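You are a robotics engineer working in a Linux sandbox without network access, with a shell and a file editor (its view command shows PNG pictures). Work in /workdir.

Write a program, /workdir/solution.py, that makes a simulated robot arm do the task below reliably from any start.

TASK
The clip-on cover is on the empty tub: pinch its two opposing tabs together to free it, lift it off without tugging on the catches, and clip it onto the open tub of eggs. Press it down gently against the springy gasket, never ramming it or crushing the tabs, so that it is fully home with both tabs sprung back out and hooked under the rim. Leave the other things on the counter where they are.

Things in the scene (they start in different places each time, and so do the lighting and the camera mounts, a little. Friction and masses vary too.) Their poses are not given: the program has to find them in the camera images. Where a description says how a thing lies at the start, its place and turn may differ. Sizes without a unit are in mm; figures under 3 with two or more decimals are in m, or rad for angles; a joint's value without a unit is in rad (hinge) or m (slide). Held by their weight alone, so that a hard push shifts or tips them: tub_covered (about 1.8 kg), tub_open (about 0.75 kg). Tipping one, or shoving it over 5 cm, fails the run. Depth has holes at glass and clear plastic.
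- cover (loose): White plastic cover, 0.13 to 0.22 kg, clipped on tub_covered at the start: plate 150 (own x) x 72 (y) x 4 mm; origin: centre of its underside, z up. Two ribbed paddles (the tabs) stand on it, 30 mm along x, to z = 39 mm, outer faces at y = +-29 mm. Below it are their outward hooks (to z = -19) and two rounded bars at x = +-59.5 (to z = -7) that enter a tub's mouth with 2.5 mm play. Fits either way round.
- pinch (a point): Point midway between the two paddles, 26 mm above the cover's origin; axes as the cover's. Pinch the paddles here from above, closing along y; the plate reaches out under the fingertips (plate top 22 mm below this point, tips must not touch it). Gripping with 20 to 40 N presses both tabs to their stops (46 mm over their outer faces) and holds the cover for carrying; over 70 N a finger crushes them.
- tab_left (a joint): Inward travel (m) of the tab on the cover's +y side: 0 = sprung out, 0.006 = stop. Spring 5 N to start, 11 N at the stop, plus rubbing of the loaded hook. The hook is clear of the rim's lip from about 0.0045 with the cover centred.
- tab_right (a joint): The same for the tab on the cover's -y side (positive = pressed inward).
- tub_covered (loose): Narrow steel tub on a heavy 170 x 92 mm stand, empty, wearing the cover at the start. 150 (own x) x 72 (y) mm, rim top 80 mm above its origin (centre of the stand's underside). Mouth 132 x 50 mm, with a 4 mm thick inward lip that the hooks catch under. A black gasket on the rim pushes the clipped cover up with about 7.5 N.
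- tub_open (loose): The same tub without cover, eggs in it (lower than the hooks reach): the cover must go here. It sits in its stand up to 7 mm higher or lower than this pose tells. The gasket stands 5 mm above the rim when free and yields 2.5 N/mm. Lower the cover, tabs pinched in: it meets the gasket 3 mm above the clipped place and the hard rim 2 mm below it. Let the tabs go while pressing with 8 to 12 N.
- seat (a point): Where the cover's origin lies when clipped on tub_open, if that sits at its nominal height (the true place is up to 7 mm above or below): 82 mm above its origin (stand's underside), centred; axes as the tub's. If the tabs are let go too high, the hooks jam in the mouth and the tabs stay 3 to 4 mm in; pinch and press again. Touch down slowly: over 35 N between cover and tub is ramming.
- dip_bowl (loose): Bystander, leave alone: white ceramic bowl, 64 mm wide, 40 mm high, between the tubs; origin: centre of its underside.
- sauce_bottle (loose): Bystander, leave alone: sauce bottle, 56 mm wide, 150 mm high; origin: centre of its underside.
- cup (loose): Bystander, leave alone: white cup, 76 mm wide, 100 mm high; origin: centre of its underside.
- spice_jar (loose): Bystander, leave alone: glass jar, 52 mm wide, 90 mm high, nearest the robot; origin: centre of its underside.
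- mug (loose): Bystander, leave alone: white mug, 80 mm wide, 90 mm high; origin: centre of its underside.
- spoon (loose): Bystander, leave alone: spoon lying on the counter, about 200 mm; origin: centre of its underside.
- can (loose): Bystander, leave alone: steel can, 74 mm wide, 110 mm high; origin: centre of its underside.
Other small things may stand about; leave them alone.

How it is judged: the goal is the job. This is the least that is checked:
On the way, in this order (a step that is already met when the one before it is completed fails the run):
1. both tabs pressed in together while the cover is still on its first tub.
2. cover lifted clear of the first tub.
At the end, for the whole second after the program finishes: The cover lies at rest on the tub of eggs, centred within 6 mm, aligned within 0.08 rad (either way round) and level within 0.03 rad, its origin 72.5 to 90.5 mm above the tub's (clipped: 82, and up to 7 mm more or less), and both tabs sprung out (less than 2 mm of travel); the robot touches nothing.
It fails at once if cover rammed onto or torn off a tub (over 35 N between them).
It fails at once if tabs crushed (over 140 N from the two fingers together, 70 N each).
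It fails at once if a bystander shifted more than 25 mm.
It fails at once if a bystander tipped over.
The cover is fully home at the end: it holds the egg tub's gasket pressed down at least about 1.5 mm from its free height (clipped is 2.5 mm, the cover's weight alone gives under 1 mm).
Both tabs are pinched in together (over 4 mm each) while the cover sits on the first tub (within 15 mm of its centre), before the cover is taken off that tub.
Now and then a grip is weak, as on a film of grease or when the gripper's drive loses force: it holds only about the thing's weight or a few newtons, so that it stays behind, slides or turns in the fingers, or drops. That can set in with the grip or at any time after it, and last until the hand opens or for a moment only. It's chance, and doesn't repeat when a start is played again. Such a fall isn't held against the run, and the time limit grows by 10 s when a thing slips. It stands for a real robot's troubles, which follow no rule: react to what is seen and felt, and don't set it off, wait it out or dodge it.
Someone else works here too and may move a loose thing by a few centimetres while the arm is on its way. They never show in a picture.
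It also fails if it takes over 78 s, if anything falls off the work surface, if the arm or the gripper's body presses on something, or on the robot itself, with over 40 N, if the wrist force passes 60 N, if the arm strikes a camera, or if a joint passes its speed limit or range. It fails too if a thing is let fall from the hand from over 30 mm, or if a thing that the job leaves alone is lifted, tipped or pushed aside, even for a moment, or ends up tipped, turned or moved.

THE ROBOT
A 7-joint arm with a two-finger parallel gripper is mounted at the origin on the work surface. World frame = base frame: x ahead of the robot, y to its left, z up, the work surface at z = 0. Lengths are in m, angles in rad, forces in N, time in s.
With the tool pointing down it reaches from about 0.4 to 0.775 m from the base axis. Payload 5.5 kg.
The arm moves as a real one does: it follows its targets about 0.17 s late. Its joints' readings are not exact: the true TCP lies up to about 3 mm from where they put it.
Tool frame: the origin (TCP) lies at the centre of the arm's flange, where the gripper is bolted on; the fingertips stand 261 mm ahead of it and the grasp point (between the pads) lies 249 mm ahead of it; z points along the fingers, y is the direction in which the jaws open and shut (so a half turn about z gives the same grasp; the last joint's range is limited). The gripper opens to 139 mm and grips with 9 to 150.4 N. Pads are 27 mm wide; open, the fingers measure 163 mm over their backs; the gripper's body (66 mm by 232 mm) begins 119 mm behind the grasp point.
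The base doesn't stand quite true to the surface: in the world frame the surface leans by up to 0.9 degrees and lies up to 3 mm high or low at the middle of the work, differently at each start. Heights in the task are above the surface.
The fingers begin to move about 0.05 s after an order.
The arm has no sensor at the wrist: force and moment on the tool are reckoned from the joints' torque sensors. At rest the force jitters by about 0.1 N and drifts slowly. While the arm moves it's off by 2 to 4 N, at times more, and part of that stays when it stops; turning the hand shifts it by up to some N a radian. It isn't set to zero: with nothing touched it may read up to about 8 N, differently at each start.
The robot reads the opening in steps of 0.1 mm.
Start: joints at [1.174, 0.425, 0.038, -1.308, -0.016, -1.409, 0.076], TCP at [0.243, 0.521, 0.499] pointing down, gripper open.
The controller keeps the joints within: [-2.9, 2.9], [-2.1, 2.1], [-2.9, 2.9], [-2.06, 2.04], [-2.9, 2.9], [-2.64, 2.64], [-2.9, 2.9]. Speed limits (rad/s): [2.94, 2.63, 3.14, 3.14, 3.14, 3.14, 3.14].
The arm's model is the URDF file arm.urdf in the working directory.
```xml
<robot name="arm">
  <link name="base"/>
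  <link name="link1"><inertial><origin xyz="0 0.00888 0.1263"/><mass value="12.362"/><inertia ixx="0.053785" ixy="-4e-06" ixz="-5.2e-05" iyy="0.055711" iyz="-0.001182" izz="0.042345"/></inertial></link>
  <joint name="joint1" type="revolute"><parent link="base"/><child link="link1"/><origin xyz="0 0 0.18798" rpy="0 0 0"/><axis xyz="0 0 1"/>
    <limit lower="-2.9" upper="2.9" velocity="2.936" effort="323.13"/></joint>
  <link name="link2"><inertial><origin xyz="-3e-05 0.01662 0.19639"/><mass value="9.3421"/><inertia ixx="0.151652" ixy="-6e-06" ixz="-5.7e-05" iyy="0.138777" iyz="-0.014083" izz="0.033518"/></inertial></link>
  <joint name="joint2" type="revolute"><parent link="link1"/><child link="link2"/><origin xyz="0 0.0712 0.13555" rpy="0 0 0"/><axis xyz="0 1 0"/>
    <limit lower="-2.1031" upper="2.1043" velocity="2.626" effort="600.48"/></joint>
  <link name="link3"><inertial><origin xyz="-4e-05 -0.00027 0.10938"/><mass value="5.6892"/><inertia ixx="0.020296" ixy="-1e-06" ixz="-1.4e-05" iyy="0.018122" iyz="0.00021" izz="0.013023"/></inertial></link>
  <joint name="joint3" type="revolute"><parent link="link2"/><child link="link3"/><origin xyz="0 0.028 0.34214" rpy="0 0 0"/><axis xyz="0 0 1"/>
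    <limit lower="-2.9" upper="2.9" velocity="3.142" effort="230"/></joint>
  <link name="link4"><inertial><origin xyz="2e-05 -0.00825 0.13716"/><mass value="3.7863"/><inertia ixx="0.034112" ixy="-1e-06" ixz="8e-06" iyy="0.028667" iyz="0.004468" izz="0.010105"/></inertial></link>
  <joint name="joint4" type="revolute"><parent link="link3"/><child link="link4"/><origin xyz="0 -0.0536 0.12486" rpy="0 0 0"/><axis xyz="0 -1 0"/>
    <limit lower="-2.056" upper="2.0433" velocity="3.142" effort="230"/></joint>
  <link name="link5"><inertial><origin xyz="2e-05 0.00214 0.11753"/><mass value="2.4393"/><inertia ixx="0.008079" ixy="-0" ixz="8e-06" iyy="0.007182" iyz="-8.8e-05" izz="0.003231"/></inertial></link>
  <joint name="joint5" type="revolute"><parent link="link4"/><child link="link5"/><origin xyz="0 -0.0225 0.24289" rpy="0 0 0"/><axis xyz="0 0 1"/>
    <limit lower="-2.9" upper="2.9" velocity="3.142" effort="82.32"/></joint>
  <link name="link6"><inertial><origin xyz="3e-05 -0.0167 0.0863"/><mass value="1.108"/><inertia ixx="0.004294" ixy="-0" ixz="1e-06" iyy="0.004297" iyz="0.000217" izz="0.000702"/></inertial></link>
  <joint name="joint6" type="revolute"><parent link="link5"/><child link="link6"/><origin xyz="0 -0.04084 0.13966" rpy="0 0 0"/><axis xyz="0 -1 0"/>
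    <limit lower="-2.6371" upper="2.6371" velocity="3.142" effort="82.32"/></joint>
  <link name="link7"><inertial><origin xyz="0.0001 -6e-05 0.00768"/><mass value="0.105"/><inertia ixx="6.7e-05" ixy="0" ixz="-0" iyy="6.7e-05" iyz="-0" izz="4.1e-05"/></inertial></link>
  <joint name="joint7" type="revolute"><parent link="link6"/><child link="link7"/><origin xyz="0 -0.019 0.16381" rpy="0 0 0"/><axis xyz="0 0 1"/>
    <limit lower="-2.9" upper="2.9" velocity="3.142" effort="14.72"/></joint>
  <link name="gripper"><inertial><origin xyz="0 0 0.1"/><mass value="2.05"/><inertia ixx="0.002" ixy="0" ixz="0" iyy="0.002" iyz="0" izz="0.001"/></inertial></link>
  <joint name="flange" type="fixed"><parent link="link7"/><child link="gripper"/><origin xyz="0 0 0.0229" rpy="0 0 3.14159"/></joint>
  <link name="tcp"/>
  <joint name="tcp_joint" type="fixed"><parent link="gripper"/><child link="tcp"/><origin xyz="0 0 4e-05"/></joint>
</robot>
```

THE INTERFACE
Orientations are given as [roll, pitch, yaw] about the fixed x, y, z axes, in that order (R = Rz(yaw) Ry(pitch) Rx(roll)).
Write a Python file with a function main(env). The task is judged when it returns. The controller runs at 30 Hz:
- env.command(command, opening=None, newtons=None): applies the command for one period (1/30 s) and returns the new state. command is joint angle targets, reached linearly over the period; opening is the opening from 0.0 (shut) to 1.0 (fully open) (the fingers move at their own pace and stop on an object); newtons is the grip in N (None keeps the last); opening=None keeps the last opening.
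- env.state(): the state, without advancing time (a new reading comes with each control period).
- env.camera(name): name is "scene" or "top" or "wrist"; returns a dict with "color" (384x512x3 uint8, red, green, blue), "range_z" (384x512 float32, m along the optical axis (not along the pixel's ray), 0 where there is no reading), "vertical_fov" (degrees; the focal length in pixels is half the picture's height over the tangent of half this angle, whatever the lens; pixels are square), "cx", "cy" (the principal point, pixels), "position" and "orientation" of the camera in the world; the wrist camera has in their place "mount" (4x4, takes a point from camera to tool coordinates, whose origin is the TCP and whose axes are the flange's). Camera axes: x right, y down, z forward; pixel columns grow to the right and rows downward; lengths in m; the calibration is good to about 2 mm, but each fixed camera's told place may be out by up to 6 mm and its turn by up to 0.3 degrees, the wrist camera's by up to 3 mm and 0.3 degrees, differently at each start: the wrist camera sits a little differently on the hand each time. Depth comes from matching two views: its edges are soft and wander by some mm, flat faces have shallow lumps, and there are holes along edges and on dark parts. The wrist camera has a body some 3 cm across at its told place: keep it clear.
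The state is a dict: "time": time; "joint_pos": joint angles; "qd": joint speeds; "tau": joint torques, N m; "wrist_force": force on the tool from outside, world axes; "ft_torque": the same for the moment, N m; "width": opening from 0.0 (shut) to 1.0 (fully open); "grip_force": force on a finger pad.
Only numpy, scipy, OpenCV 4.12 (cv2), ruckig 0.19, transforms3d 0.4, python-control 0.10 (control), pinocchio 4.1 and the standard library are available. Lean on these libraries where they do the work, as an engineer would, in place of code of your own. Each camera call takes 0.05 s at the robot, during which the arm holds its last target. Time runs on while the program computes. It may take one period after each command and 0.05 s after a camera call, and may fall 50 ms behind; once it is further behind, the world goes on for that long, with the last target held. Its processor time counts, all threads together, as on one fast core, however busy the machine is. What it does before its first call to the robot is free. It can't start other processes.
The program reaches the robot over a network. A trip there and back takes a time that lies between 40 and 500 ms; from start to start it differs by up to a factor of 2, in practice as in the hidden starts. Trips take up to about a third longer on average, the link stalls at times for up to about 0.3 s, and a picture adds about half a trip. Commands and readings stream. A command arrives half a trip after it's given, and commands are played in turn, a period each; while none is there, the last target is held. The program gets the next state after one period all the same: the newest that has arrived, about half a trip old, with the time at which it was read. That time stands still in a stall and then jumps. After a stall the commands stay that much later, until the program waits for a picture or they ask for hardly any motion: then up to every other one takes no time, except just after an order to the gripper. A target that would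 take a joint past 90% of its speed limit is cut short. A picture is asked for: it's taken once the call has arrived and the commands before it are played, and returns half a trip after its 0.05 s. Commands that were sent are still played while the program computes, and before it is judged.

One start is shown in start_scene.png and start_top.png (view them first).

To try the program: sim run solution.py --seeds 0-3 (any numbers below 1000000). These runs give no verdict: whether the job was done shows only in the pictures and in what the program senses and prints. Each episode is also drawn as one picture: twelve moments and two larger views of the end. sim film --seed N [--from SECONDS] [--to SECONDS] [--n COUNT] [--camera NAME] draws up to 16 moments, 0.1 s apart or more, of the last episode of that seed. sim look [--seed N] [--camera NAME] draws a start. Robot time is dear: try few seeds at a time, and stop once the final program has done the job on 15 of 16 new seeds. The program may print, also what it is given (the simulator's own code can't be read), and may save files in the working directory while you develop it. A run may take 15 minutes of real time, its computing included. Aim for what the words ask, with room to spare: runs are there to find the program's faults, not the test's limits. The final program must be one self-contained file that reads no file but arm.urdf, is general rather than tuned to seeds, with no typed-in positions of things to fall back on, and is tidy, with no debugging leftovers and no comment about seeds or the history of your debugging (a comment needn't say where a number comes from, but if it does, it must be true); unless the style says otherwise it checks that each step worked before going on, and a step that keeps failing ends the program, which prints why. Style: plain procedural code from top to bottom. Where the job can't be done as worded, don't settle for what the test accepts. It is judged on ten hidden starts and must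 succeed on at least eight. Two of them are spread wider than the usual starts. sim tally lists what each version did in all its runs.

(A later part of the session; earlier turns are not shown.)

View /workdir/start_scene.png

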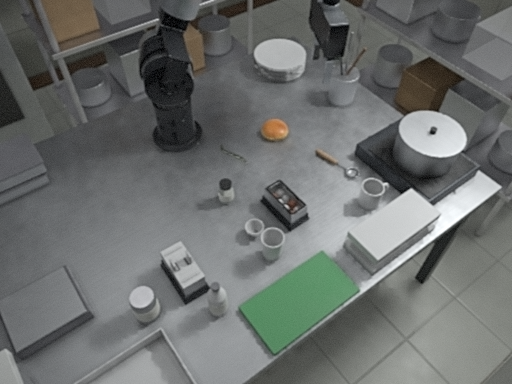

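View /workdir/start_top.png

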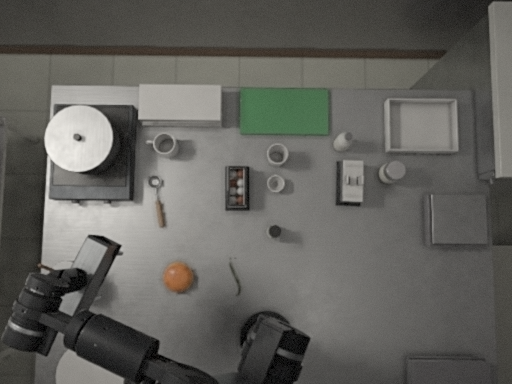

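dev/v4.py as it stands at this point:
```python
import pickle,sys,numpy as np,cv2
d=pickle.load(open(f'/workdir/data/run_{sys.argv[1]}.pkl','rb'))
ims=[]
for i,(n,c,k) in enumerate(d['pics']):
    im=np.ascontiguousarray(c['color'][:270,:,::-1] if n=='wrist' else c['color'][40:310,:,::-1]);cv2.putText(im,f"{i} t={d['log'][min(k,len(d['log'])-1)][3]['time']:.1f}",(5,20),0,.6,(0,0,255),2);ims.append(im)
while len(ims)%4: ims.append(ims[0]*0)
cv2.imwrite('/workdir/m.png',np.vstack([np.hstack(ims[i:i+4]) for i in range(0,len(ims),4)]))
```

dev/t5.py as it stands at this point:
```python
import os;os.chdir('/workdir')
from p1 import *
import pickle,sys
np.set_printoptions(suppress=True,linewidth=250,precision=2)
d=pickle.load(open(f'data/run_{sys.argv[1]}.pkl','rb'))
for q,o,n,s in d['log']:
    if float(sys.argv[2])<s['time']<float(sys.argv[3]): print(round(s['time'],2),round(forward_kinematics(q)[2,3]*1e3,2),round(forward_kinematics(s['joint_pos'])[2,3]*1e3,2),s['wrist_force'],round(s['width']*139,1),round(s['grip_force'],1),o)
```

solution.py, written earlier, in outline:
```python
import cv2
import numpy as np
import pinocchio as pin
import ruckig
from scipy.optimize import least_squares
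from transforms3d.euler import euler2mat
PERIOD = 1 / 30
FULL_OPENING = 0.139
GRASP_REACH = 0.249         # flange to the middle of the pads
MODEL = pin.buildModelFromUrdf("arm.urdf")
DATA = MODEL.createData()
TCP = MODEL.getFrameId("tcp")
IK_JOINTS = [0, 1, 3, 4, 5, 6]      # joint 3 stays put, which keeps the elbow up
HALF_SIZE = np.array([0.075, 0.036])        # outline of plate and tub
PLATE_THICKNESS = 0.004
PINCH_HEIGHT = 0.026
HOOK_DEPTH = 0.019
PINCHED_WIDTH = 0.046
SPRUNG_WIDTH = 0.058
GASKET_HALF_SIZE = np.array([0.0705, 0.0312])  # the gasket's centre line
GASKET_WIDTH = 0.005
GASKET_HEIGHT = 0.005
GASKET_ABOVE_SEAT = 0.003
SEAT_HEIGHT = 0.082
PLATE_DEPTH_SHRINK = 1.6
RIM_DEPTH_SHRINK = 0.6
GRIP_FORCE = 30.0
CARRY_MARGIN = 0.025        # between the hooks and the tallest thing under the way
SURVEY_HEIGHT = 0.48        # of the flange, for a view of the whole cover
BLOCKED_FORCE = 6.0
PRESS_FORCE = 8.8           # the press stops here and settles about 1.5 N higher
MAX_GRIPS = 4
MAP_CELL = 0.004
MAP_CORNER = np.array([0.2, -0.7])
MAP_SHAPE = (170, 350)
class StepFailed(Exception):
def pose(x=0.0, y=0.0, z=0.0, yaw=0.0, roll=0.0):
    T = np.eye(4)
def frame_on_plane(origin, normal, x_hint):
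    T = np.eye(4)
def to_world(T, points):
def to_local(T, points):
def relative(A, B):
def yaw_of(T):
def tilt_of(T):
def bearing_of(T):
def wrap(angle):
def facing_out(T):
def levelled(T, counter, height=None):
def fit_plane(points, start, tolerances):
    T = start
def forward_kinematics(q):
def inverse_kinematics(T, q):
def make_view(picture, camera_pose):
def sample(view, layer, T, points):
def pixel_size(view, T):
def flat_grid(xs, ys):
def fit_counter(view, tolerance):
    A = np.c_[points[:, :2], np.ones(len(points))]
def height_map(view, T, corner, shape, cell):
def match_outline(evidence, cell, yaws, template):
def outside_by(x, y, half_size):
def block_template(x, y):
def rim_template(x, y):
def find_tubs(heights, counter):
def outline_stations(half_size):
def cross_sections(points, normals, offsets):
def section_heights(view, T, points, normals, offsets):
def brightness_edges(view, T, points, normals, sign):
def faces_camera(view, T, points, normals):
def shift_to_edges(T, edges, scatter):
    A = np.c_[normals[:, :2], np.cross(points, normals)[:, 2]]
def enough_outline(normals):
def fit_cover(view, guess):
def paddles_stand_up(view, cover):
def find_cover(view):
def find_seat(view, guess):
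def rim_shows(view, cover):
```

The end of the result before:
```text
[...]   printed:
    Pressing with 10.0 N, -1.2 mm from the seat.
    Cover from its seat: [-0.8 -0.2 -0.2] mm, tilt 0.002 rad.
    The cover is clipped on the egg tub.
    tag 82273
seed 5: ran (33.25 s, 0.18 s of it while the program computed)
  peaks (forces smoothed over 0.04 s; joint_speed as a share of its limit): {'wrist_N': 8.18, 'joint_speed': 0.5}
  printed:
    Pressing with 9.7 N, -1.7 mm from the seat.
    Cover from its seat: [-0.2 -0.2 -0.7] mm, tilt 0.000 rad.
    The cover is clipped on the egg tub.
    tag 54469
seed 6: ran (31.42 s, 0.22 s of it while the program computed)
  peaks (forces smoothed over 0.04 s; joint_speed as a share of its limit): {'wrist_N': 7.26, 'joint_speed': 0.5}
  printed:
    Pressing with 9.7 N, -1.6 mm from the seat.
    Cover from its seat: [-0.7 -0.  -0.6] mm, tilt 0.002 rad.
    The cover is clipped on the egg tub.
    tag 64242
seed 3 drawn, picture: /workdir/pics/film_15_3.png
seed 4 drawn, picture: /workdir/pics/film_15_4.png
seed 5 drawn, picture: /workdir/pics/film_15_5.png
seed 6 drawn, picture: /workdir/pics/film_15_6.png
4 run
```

```bash
cd /workdir; sim run dev/x.py --seeds 7-14 | grep -v drawn
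```

```text
seed 7: ran (31.99 s, 0.14 s of it while the program computed)
  peaks (forces smoothed over 0.04 s; joint_speed as a share of its limit): {'wrist_N': 6.26, 'joint_speed': 0.5}
  printed:
    Pressing with 9.9 N, -1.0 mm from the seat.
    Cover from its seat: [-0.5  0.4 -0.4] mm, tilt 0.005 rad.
    The cover is clipped on the egg tub.
    tag 22807
seed 8: ran (29.67 s, 0.23 s of it while the program computed)
  peaks (forces smoothed over 0.04 s; joint_speed as a share of its limit): {'wrist_N': 7.5, 'joint_speed': 0.5}; upsets: ['tub_open was moved 16 mm at 13.4 s']
  printed:
    Pressing with 10.5 N, -1.1 mm from the seat.
    Cover from its seat: [-0.8  0.4 -0.1] mm, tilt 0.001 rad.
    The cover is clipped on the egg tub.
    tag 59309
seed 9: ran (30.89 s, 0.2 s of it while the program computed)
  peaks (forces smoothed over 0.04 s; joint_speed as a share of its limit): {'wrist_N': 8.24, 'joint_speed': 0.5}; upsets: ['tub_open was moved 22 mm at 14.5 s']
  printed:
    Pressing with 10.0 N, -1.3 mm from the seat.
    Cover from its seat: [-0.1  0.1 -0.1] mm, tilt 0.001 rad.
    The cover is clipped on the egg tub.
    tag 82464
seed 10: ran (33.7 s, 0.18 s of it while the program computed)
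  peaks (forces smoothed over 0.04 s; joint_speed as a share of its limit): {'wrist_N': 9.17, 'joint_speed': 0.49}
  printed:
    Pressing with 10.4 N, -2.0 mm from the seat.
    Cover from its seat: [-0.2  0.6 -0.6] mm, tilt 0.002 rad.
    The cover is clipped on the egg tub.
    tag 64318
seed 11: ran (31.14 s, 0.17 s of it while the program computed)
  peaks (forces smoothed over 0.04 s; joint_speed as a share of its limit): {'wrist_N': 9.29, 'joint_speed': 0.49}
  printed:
    Pressing with 10.8 N, -1.6 mm from the seat.
    Cover from its seat: [-0.5  0.1  0.3] mm, tilt 0.001 rad.
    The cover is clipped on the egg tub.
    tag 51231
seed 12: ran (32.84 s, 0.23 s of it while the program computed)
  peaks (forces smoothed over 0.04 s; joint_speed as a share of its limit): {'wrist_N': 8.53, 'joint_speed': 0.5}
  printed:
    Pressing with 10.0 N, -1.1 mm from the seat.
    Cover from its seat: [-0.5  0.2 -0.1] mm, tilt 0.002 rad.
    The cover is clipped on the egg tub.
    tag 41372
seed 13: ran (33.5 s, 0.25 s of it while the program computed)
  peaks (forces smoothed over 0.04 s; joint_speed as a share of its limit): {'wrist_N': 7.2, 'joint_speed': 0.5}; upsets: ['tub_open was moved 32 mm at 1.8 s']
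  printed:
    Pressing with 10.8 N, -1.1 mm from the seat.
    Cover from its seat: [-0.3 -0.2 -0.2] mm, tilt 0.003 rad.
    The cover is clipped on the egg tub.
    tag 89531
seed 14: ran (31.39 s, 0.23 s of it while the program computed)
  peaks (forces smoothed over 0.04 s; joint_speed as a share of its limit): {'wrist_N': 9.69, 'joint_speed': 0.5}
  printed:
    Pressing with 10.0 N, -1.5 mm from the seat.
    Cover from its seat: [-0.8  0.3  0.3] mm, tilt 0.003 rad.
    The cover is clipped on the egg tub.
    tag 67338
8 run
```

```bash
cd /workdir/dev; cat > fault.py <<'E'

_cmd=_Rec.command
_F={'on':False,'done':False,'n':0}
def _fc(s,q,opening=None,newtons=None):
    T=forward_kinematics(np.array(q)); w=s.log[-1][3]['width']*139 if s.log else 139
    if not _F['done'] and not _F['on'] and abs(w-45.4)<1:
        _F.setdefault('p0',T[:3,3].copy()); d=T[:3,3]-_F['p0']; far=np.hypot(*d[:2]); _F['hi']=_F.get('hi') or (far>.15)
        if WHEN(d,far,T,_F['hi']): _F['on']=True;print('FAULT',KIND,s.log[-1][3]['time'],T[:3,3])
    if _F['on']:
        _F['n']+=1
        if KIND=='drop':
            if _F['n']==1: opening,newtons=.47,30
            if _F['n']==DUR: opening,newtons=0.,30;_F['on']=False;_F['done']=True
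        if KIND=='weak':
            if opening is not None and opening>.45: _F['on']=False;_F['done']=True
            elif _F['n']==1: opening,newtons=.40,9
    return _cmd(s,q,opening,newtons)
_Rec.command=_fc
E
mk(){ (cat ../solution.py rec.py; echo "$2"; cat fault.py) > f_$1.py; }
mk stay "KIND='drop';DUR=18;WHEN=lambda d,far,T,hi:d[2]>.007"
mk drop "KIND='drop';DUR=6;WHEN=lambda d,far,T,hi:far>.10"
mk weakcarry "KIND='weak';WHEN=lambda d,far,T,hi:far>.10"
mk weakins "KIND='weak';WHEN=lambda d,far,T,hi:hi and d[2]<.010"
cd ..; sim run dev/f_stay.py --seeds 15; sim run dev/f_drop.py --seeds 16;sim run dev/f_weakcarry.py --seeds 17;sim run dev/f_weakins.py --seeds 18
```

```text
seed 15: ran (48.61 s, 0.34 s of it while the program computed)
  peaks (forces smoothed over 0.04 s; joint_speed as a share of its limit): {'wrist_N': 9.41, 'joint_speed': 0.5}
  printed:
    FAULT drop 12.1167 [0.52712336 0.10851388 0.36471548]
    Grip 1 failed at 19.2 s: the grip gave way over the egg tub.
    Pressing with 10.2 N, -1.4 mm from the seat.
    Cover from its seat: [-0.9  0.5 -0.2] mm, tilt 0.001 rad.
    The cover is clipped on the egg tub.
    tag 75117
seed 15 drawn, picture: /workdir/pics/film_24_15.png
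1 run
seed 16: ran (22.53 s, 0.11 s of it while the program computed)
  peaks (forces smoothed over 0.04 s; joint_speed as a share of its limit): {'wrist_N': 5.29, 'joint_speed': 0.5}; upsets: ['tub_open was moved 20 mm at 1.7 s']
  printed:
    FAULT drop 14.4333 [ 0.45254371 -0.03557455  0.43000688]
    Grip 1 failed at 15.7 s: the cover slipped out of the fingers.
    Stopped: other things stand too close to the cover's paddles.
    tag 40981
seed 16 drawn, picture: /workdir/pics/film_25_16.png
1 run
seed 17: ran (49.51 s, 0.17 s of it while the program computed)
  peaks (forces smoothed over 0.04 s; joint_speed as a share of its limit): {'wrist_N': 9.15, 'joint_speed': 0.5}
  printed:
    FAULT weak 13.6667 [0.48784273 0.01300728 0.42862235]
    Grip 1 failed at 19.2 s: the grip gave way over the egg tub.
    Pressing with 10.5 N, -2.3 mm from the seat.
    Cover from its seat: [-0.3  0.3 -0.4] mm, tilt 0.004 rad.
    The cover is clipped on the egg tub.
    tag 48568
seed 17 drawn, picture: /workdir/pics/film_26_17.png
1 run
seed 18: ran (48.96 s, 0.12 s of it while the program computed)
  peaks (forces smoothed over 0.04 s; joint_speed as a share of its limit): {'wrist_N': 9.35, 'joint_speed': 0.5}; upsets: ['tub_open was moved 35 mm at 14.8 s']
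  printed:
    FAULT weak 22.8 [0.44345564 0.11946817 0.37192468]
    Grip 1 failed at 23.0 s: the grip gave way over the egg tub.
    Pressing with 9.9 N, -1.8 mm from the seat.
    Cover from its seat: [-0.8  0.1 -0.3] mm, tilt 0.003 rad.
    The cover is clipped on the egg tub.
    tag 59225
seed 18 drawn, picture: /workdir/pics/film_27_18.png
1 run
```

```bash
cd /workdir/dev; for t in 75117 40981 48568; do python3 v4.py $t; cp ../m.png ../m_$t.png; done; python3 t5.py 75117 12 14 | awk 'NR%3==0'
```

View /workdir/m_75117.png

View /workdir/m_40981.png

View /workdir/m_48568.png

```text
12.1 362.18 360.37 [-0.21 -4.29 -0.23] 45.3 30.0 None
12.18 366.35 360.65 [-0.05 -4.71  0.07] 45.3 30.0 None
12.27 371.35 360.92 [-0.22 -4.68  0.03] 45.3 30.0 None
12.35 376.35 361.15 [-0.16 -4.33  0.36] 45.3 30.0 None
12.5 380.52 362.3 [ 0.47 -3.46  2.43] 51.7 0.0 None
12.6 381.35 365.51 [ 0.17 -3.51  1.37] 63.6 0.0 None
12.69 382.18 369.89 [ 0.6  -5.45  0.5 ] 65.1 0.0 None
12.77 387.92 373.76 [ 2.06 -3.81 -0.17] 65.2 0.0 None
12.89 399.42 379.21 [ 1.11 -3.78  0.36] 65.4 0.0 None
13.01 412.07 381.23 [ 1.1  -3.29  0.33] 65.4 0.0 None
13.07 420.88 381.7 [ 1.46 -2.58  0.29] 59.0 0.0 None
13.21 423.39 386.9 [ 1.53 -4.4  -2.63] 43.6 29.9 None
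13.31 423.47 396.49 [ 0.8  -4.4  -3.28] 43.6 30.0 None
13.37 423.44 403.37 [-0.15 -2.59 -2.56] 43.6 30.0 None
13.51 423.3 417.81 [ 1.62 -0.34 -0.97] 43.6 30.0 None
13.6 423.02 421.94 [ 0.12 -2.13 -0.33] 43.6 30.0 None
13.69 422.61 422.94 [-1.01 -2.01 -0.98] 43.6 30.0 None
13.8 422.08 423.02 [ 1.3  -1.23 -1.38] 43.6 30.0 None
13.9 421.49 422.62 [-0.32 -0.32 -1.93] 43.6 30.0 None
13.99 420.9 422.3 [ 1.31  0.45 -1.22] 43.6 30.0 None
```

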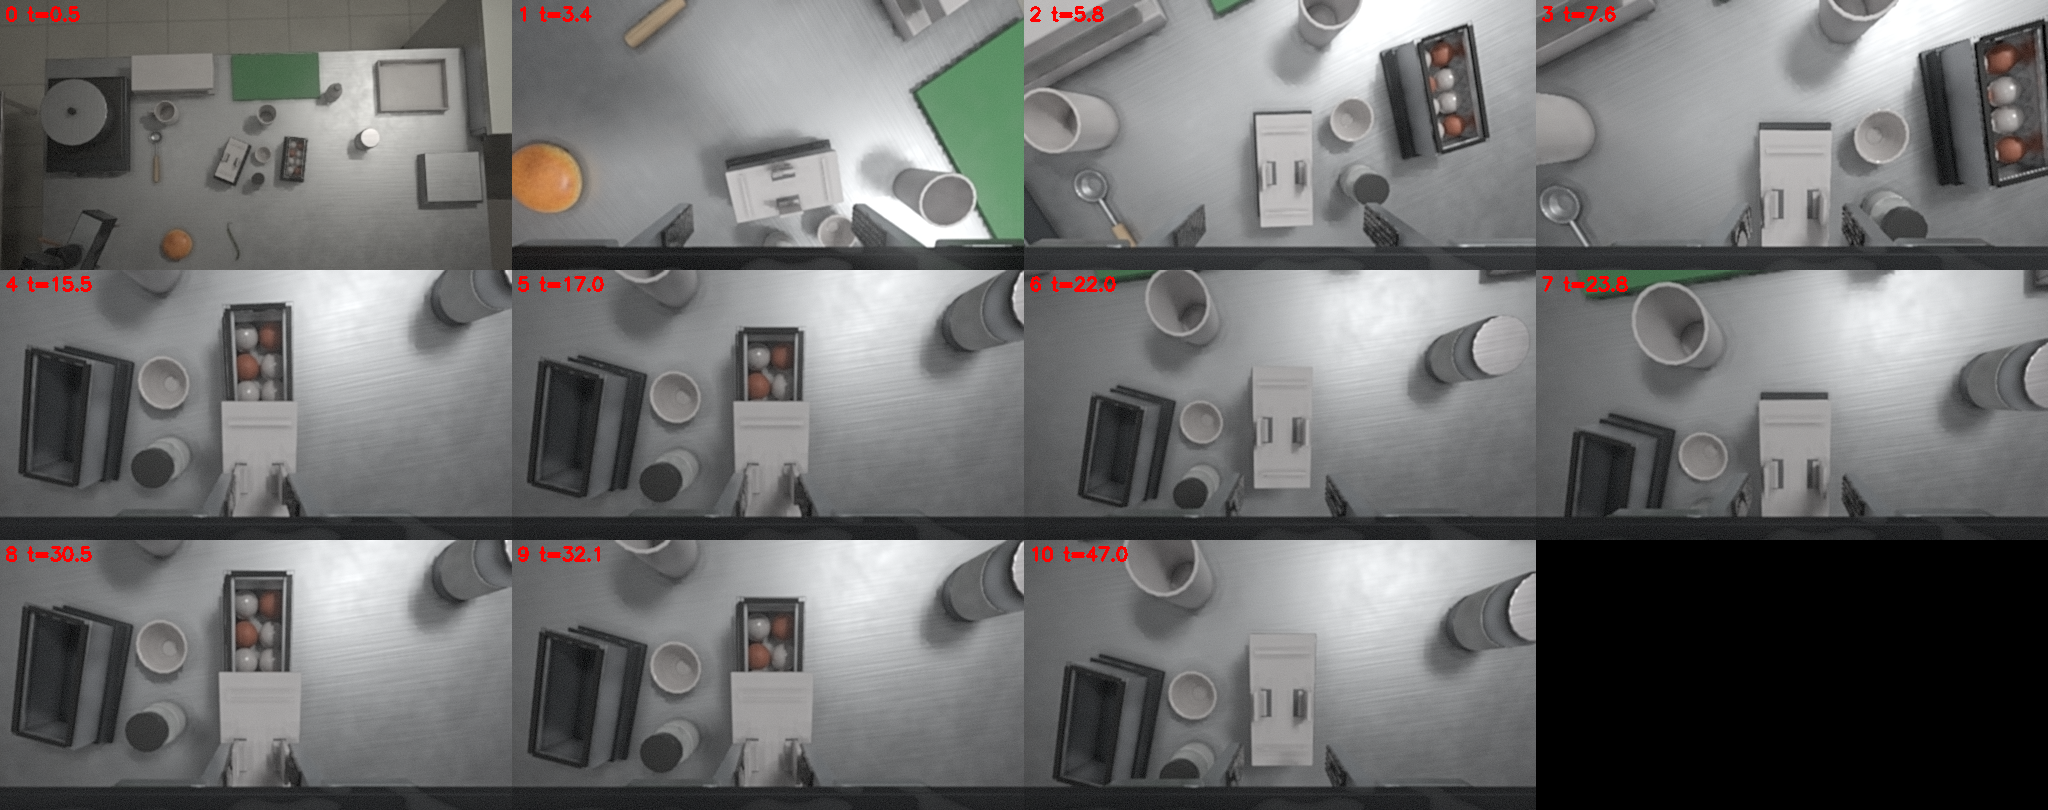

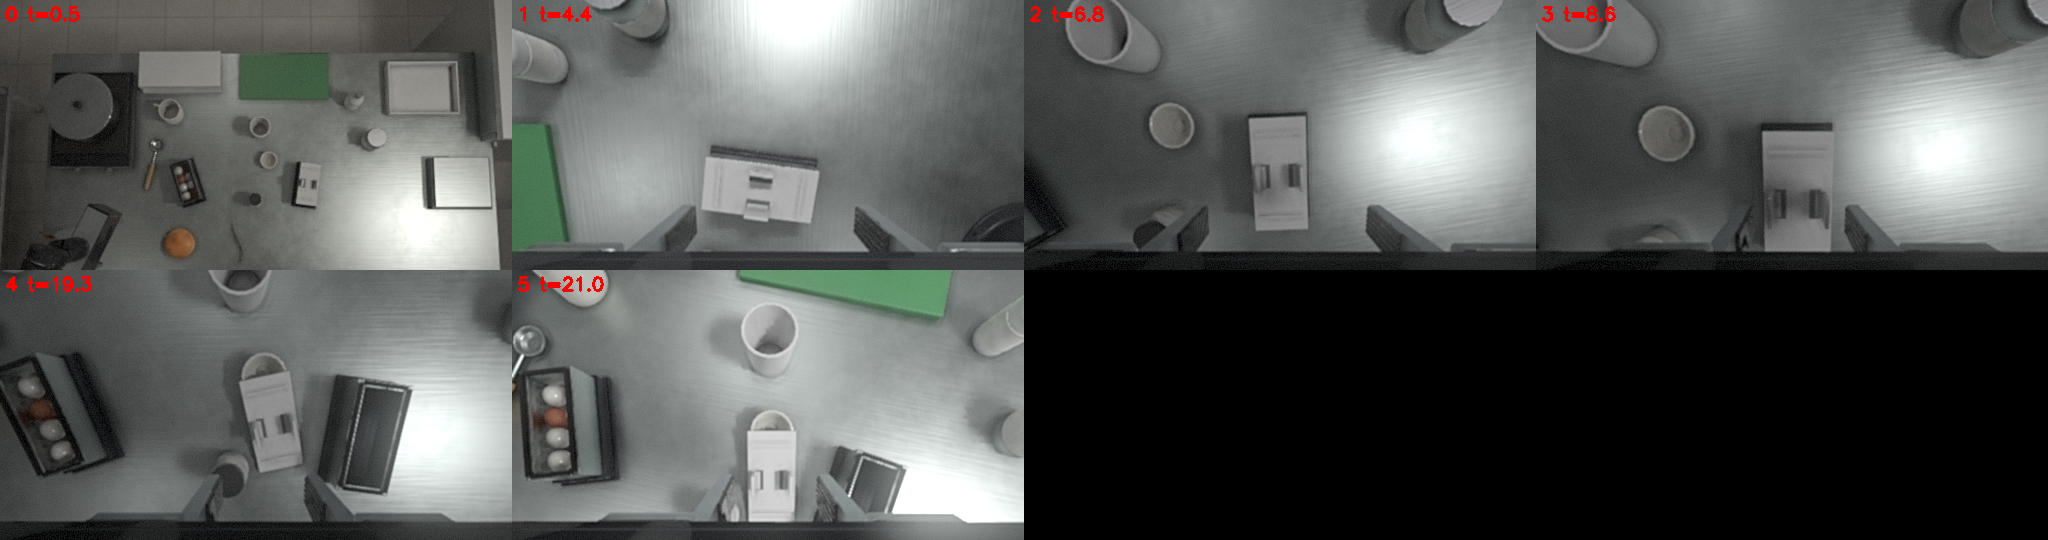

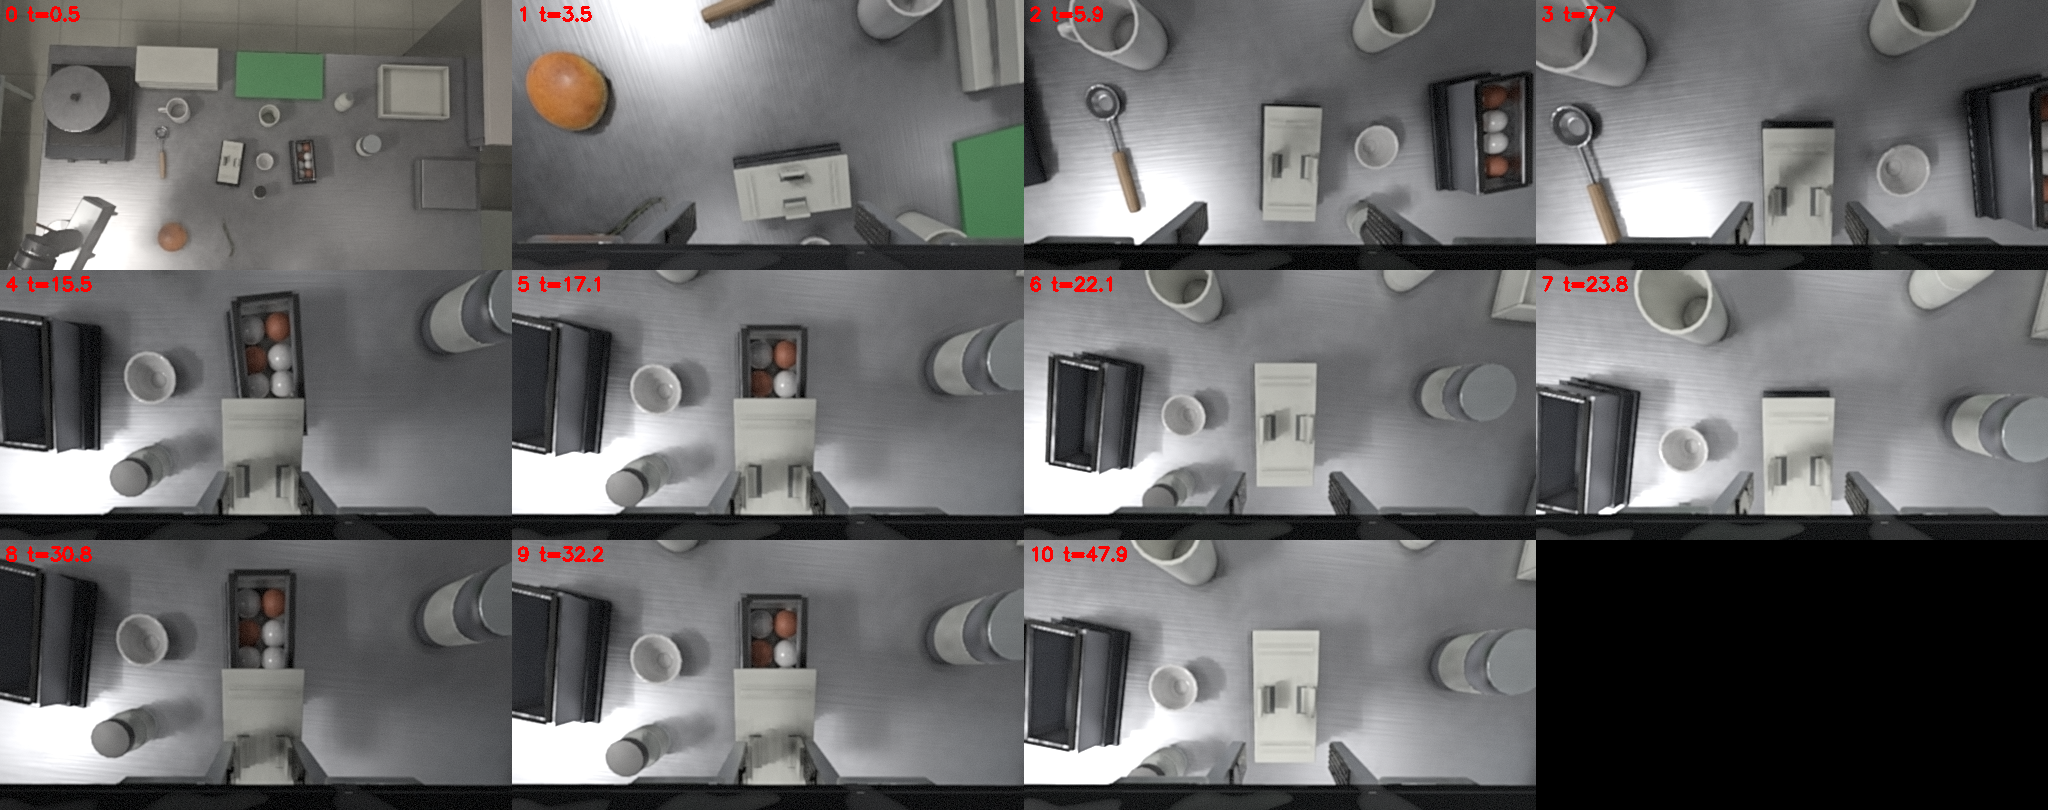

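```bash
cd /workdir/dev; cat > t7.py <<'E'
import os,sys;os.chdir('/workdir');sys.path.insert(0,'/workdir')
from solution import *
import pickle
np.set_printoptions(suppress=True,linewidth=250,precision=2)
def sh(T): return None if T is None else np.r_[T[:3,3]*1e3,yaw_of(T)*1e3,T[:2,2]*1e3]
d=pickle.load(open(f'data/run_40981.pkl','rb'));ims=[]
for n,c,k in d['pics'][4:]:
    h=forward_kinematics(d['log'][k][3]['joint_pos']);v=make_view(c,h@c['mount']);v['hand']=h;v['counter']=fit_counter(v,.002)
    cv=find_cover(v);print(sh(cv),sh(h),inverse_kinematics(cv@GRIP,d['log'][k][0]))
    x,y,z=to_local(cv@GRIP,v['points']).transpose(2,0,1);x,y=abs(x),abs(y);b=to_local(h,v['points'])[...,2]>.269
    m=b&(x<.016)&(y>.04)&(y<.048)&(z<.263);m2=b&(x<.036)&(y<.119)&(z<.133);print(m.sum(),m2.sum())
    im=c['color'][...,::-1].copy();im[m]=0,0,255;im[m2]=255,0,0;ims.append(cv2.resize(im[60:270,130:400],None,fx=3,fy=3))
cv2.imwrite('m.png',np.hstack(ims))
E
python3 t7.py
```

View /workdir/m.png

```text
[ 448.71  -11.32   28.04  209.44 -253.7   -49.18] [411.16   7.99 480.01  -0.11   0.07   0.11] None
0 26
[ 448.63  -11.33   27.49  212.25 -254.33  -44.03] [378.98 -25.29 465.65 210.06 253.52  49.27] None
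8 8
```

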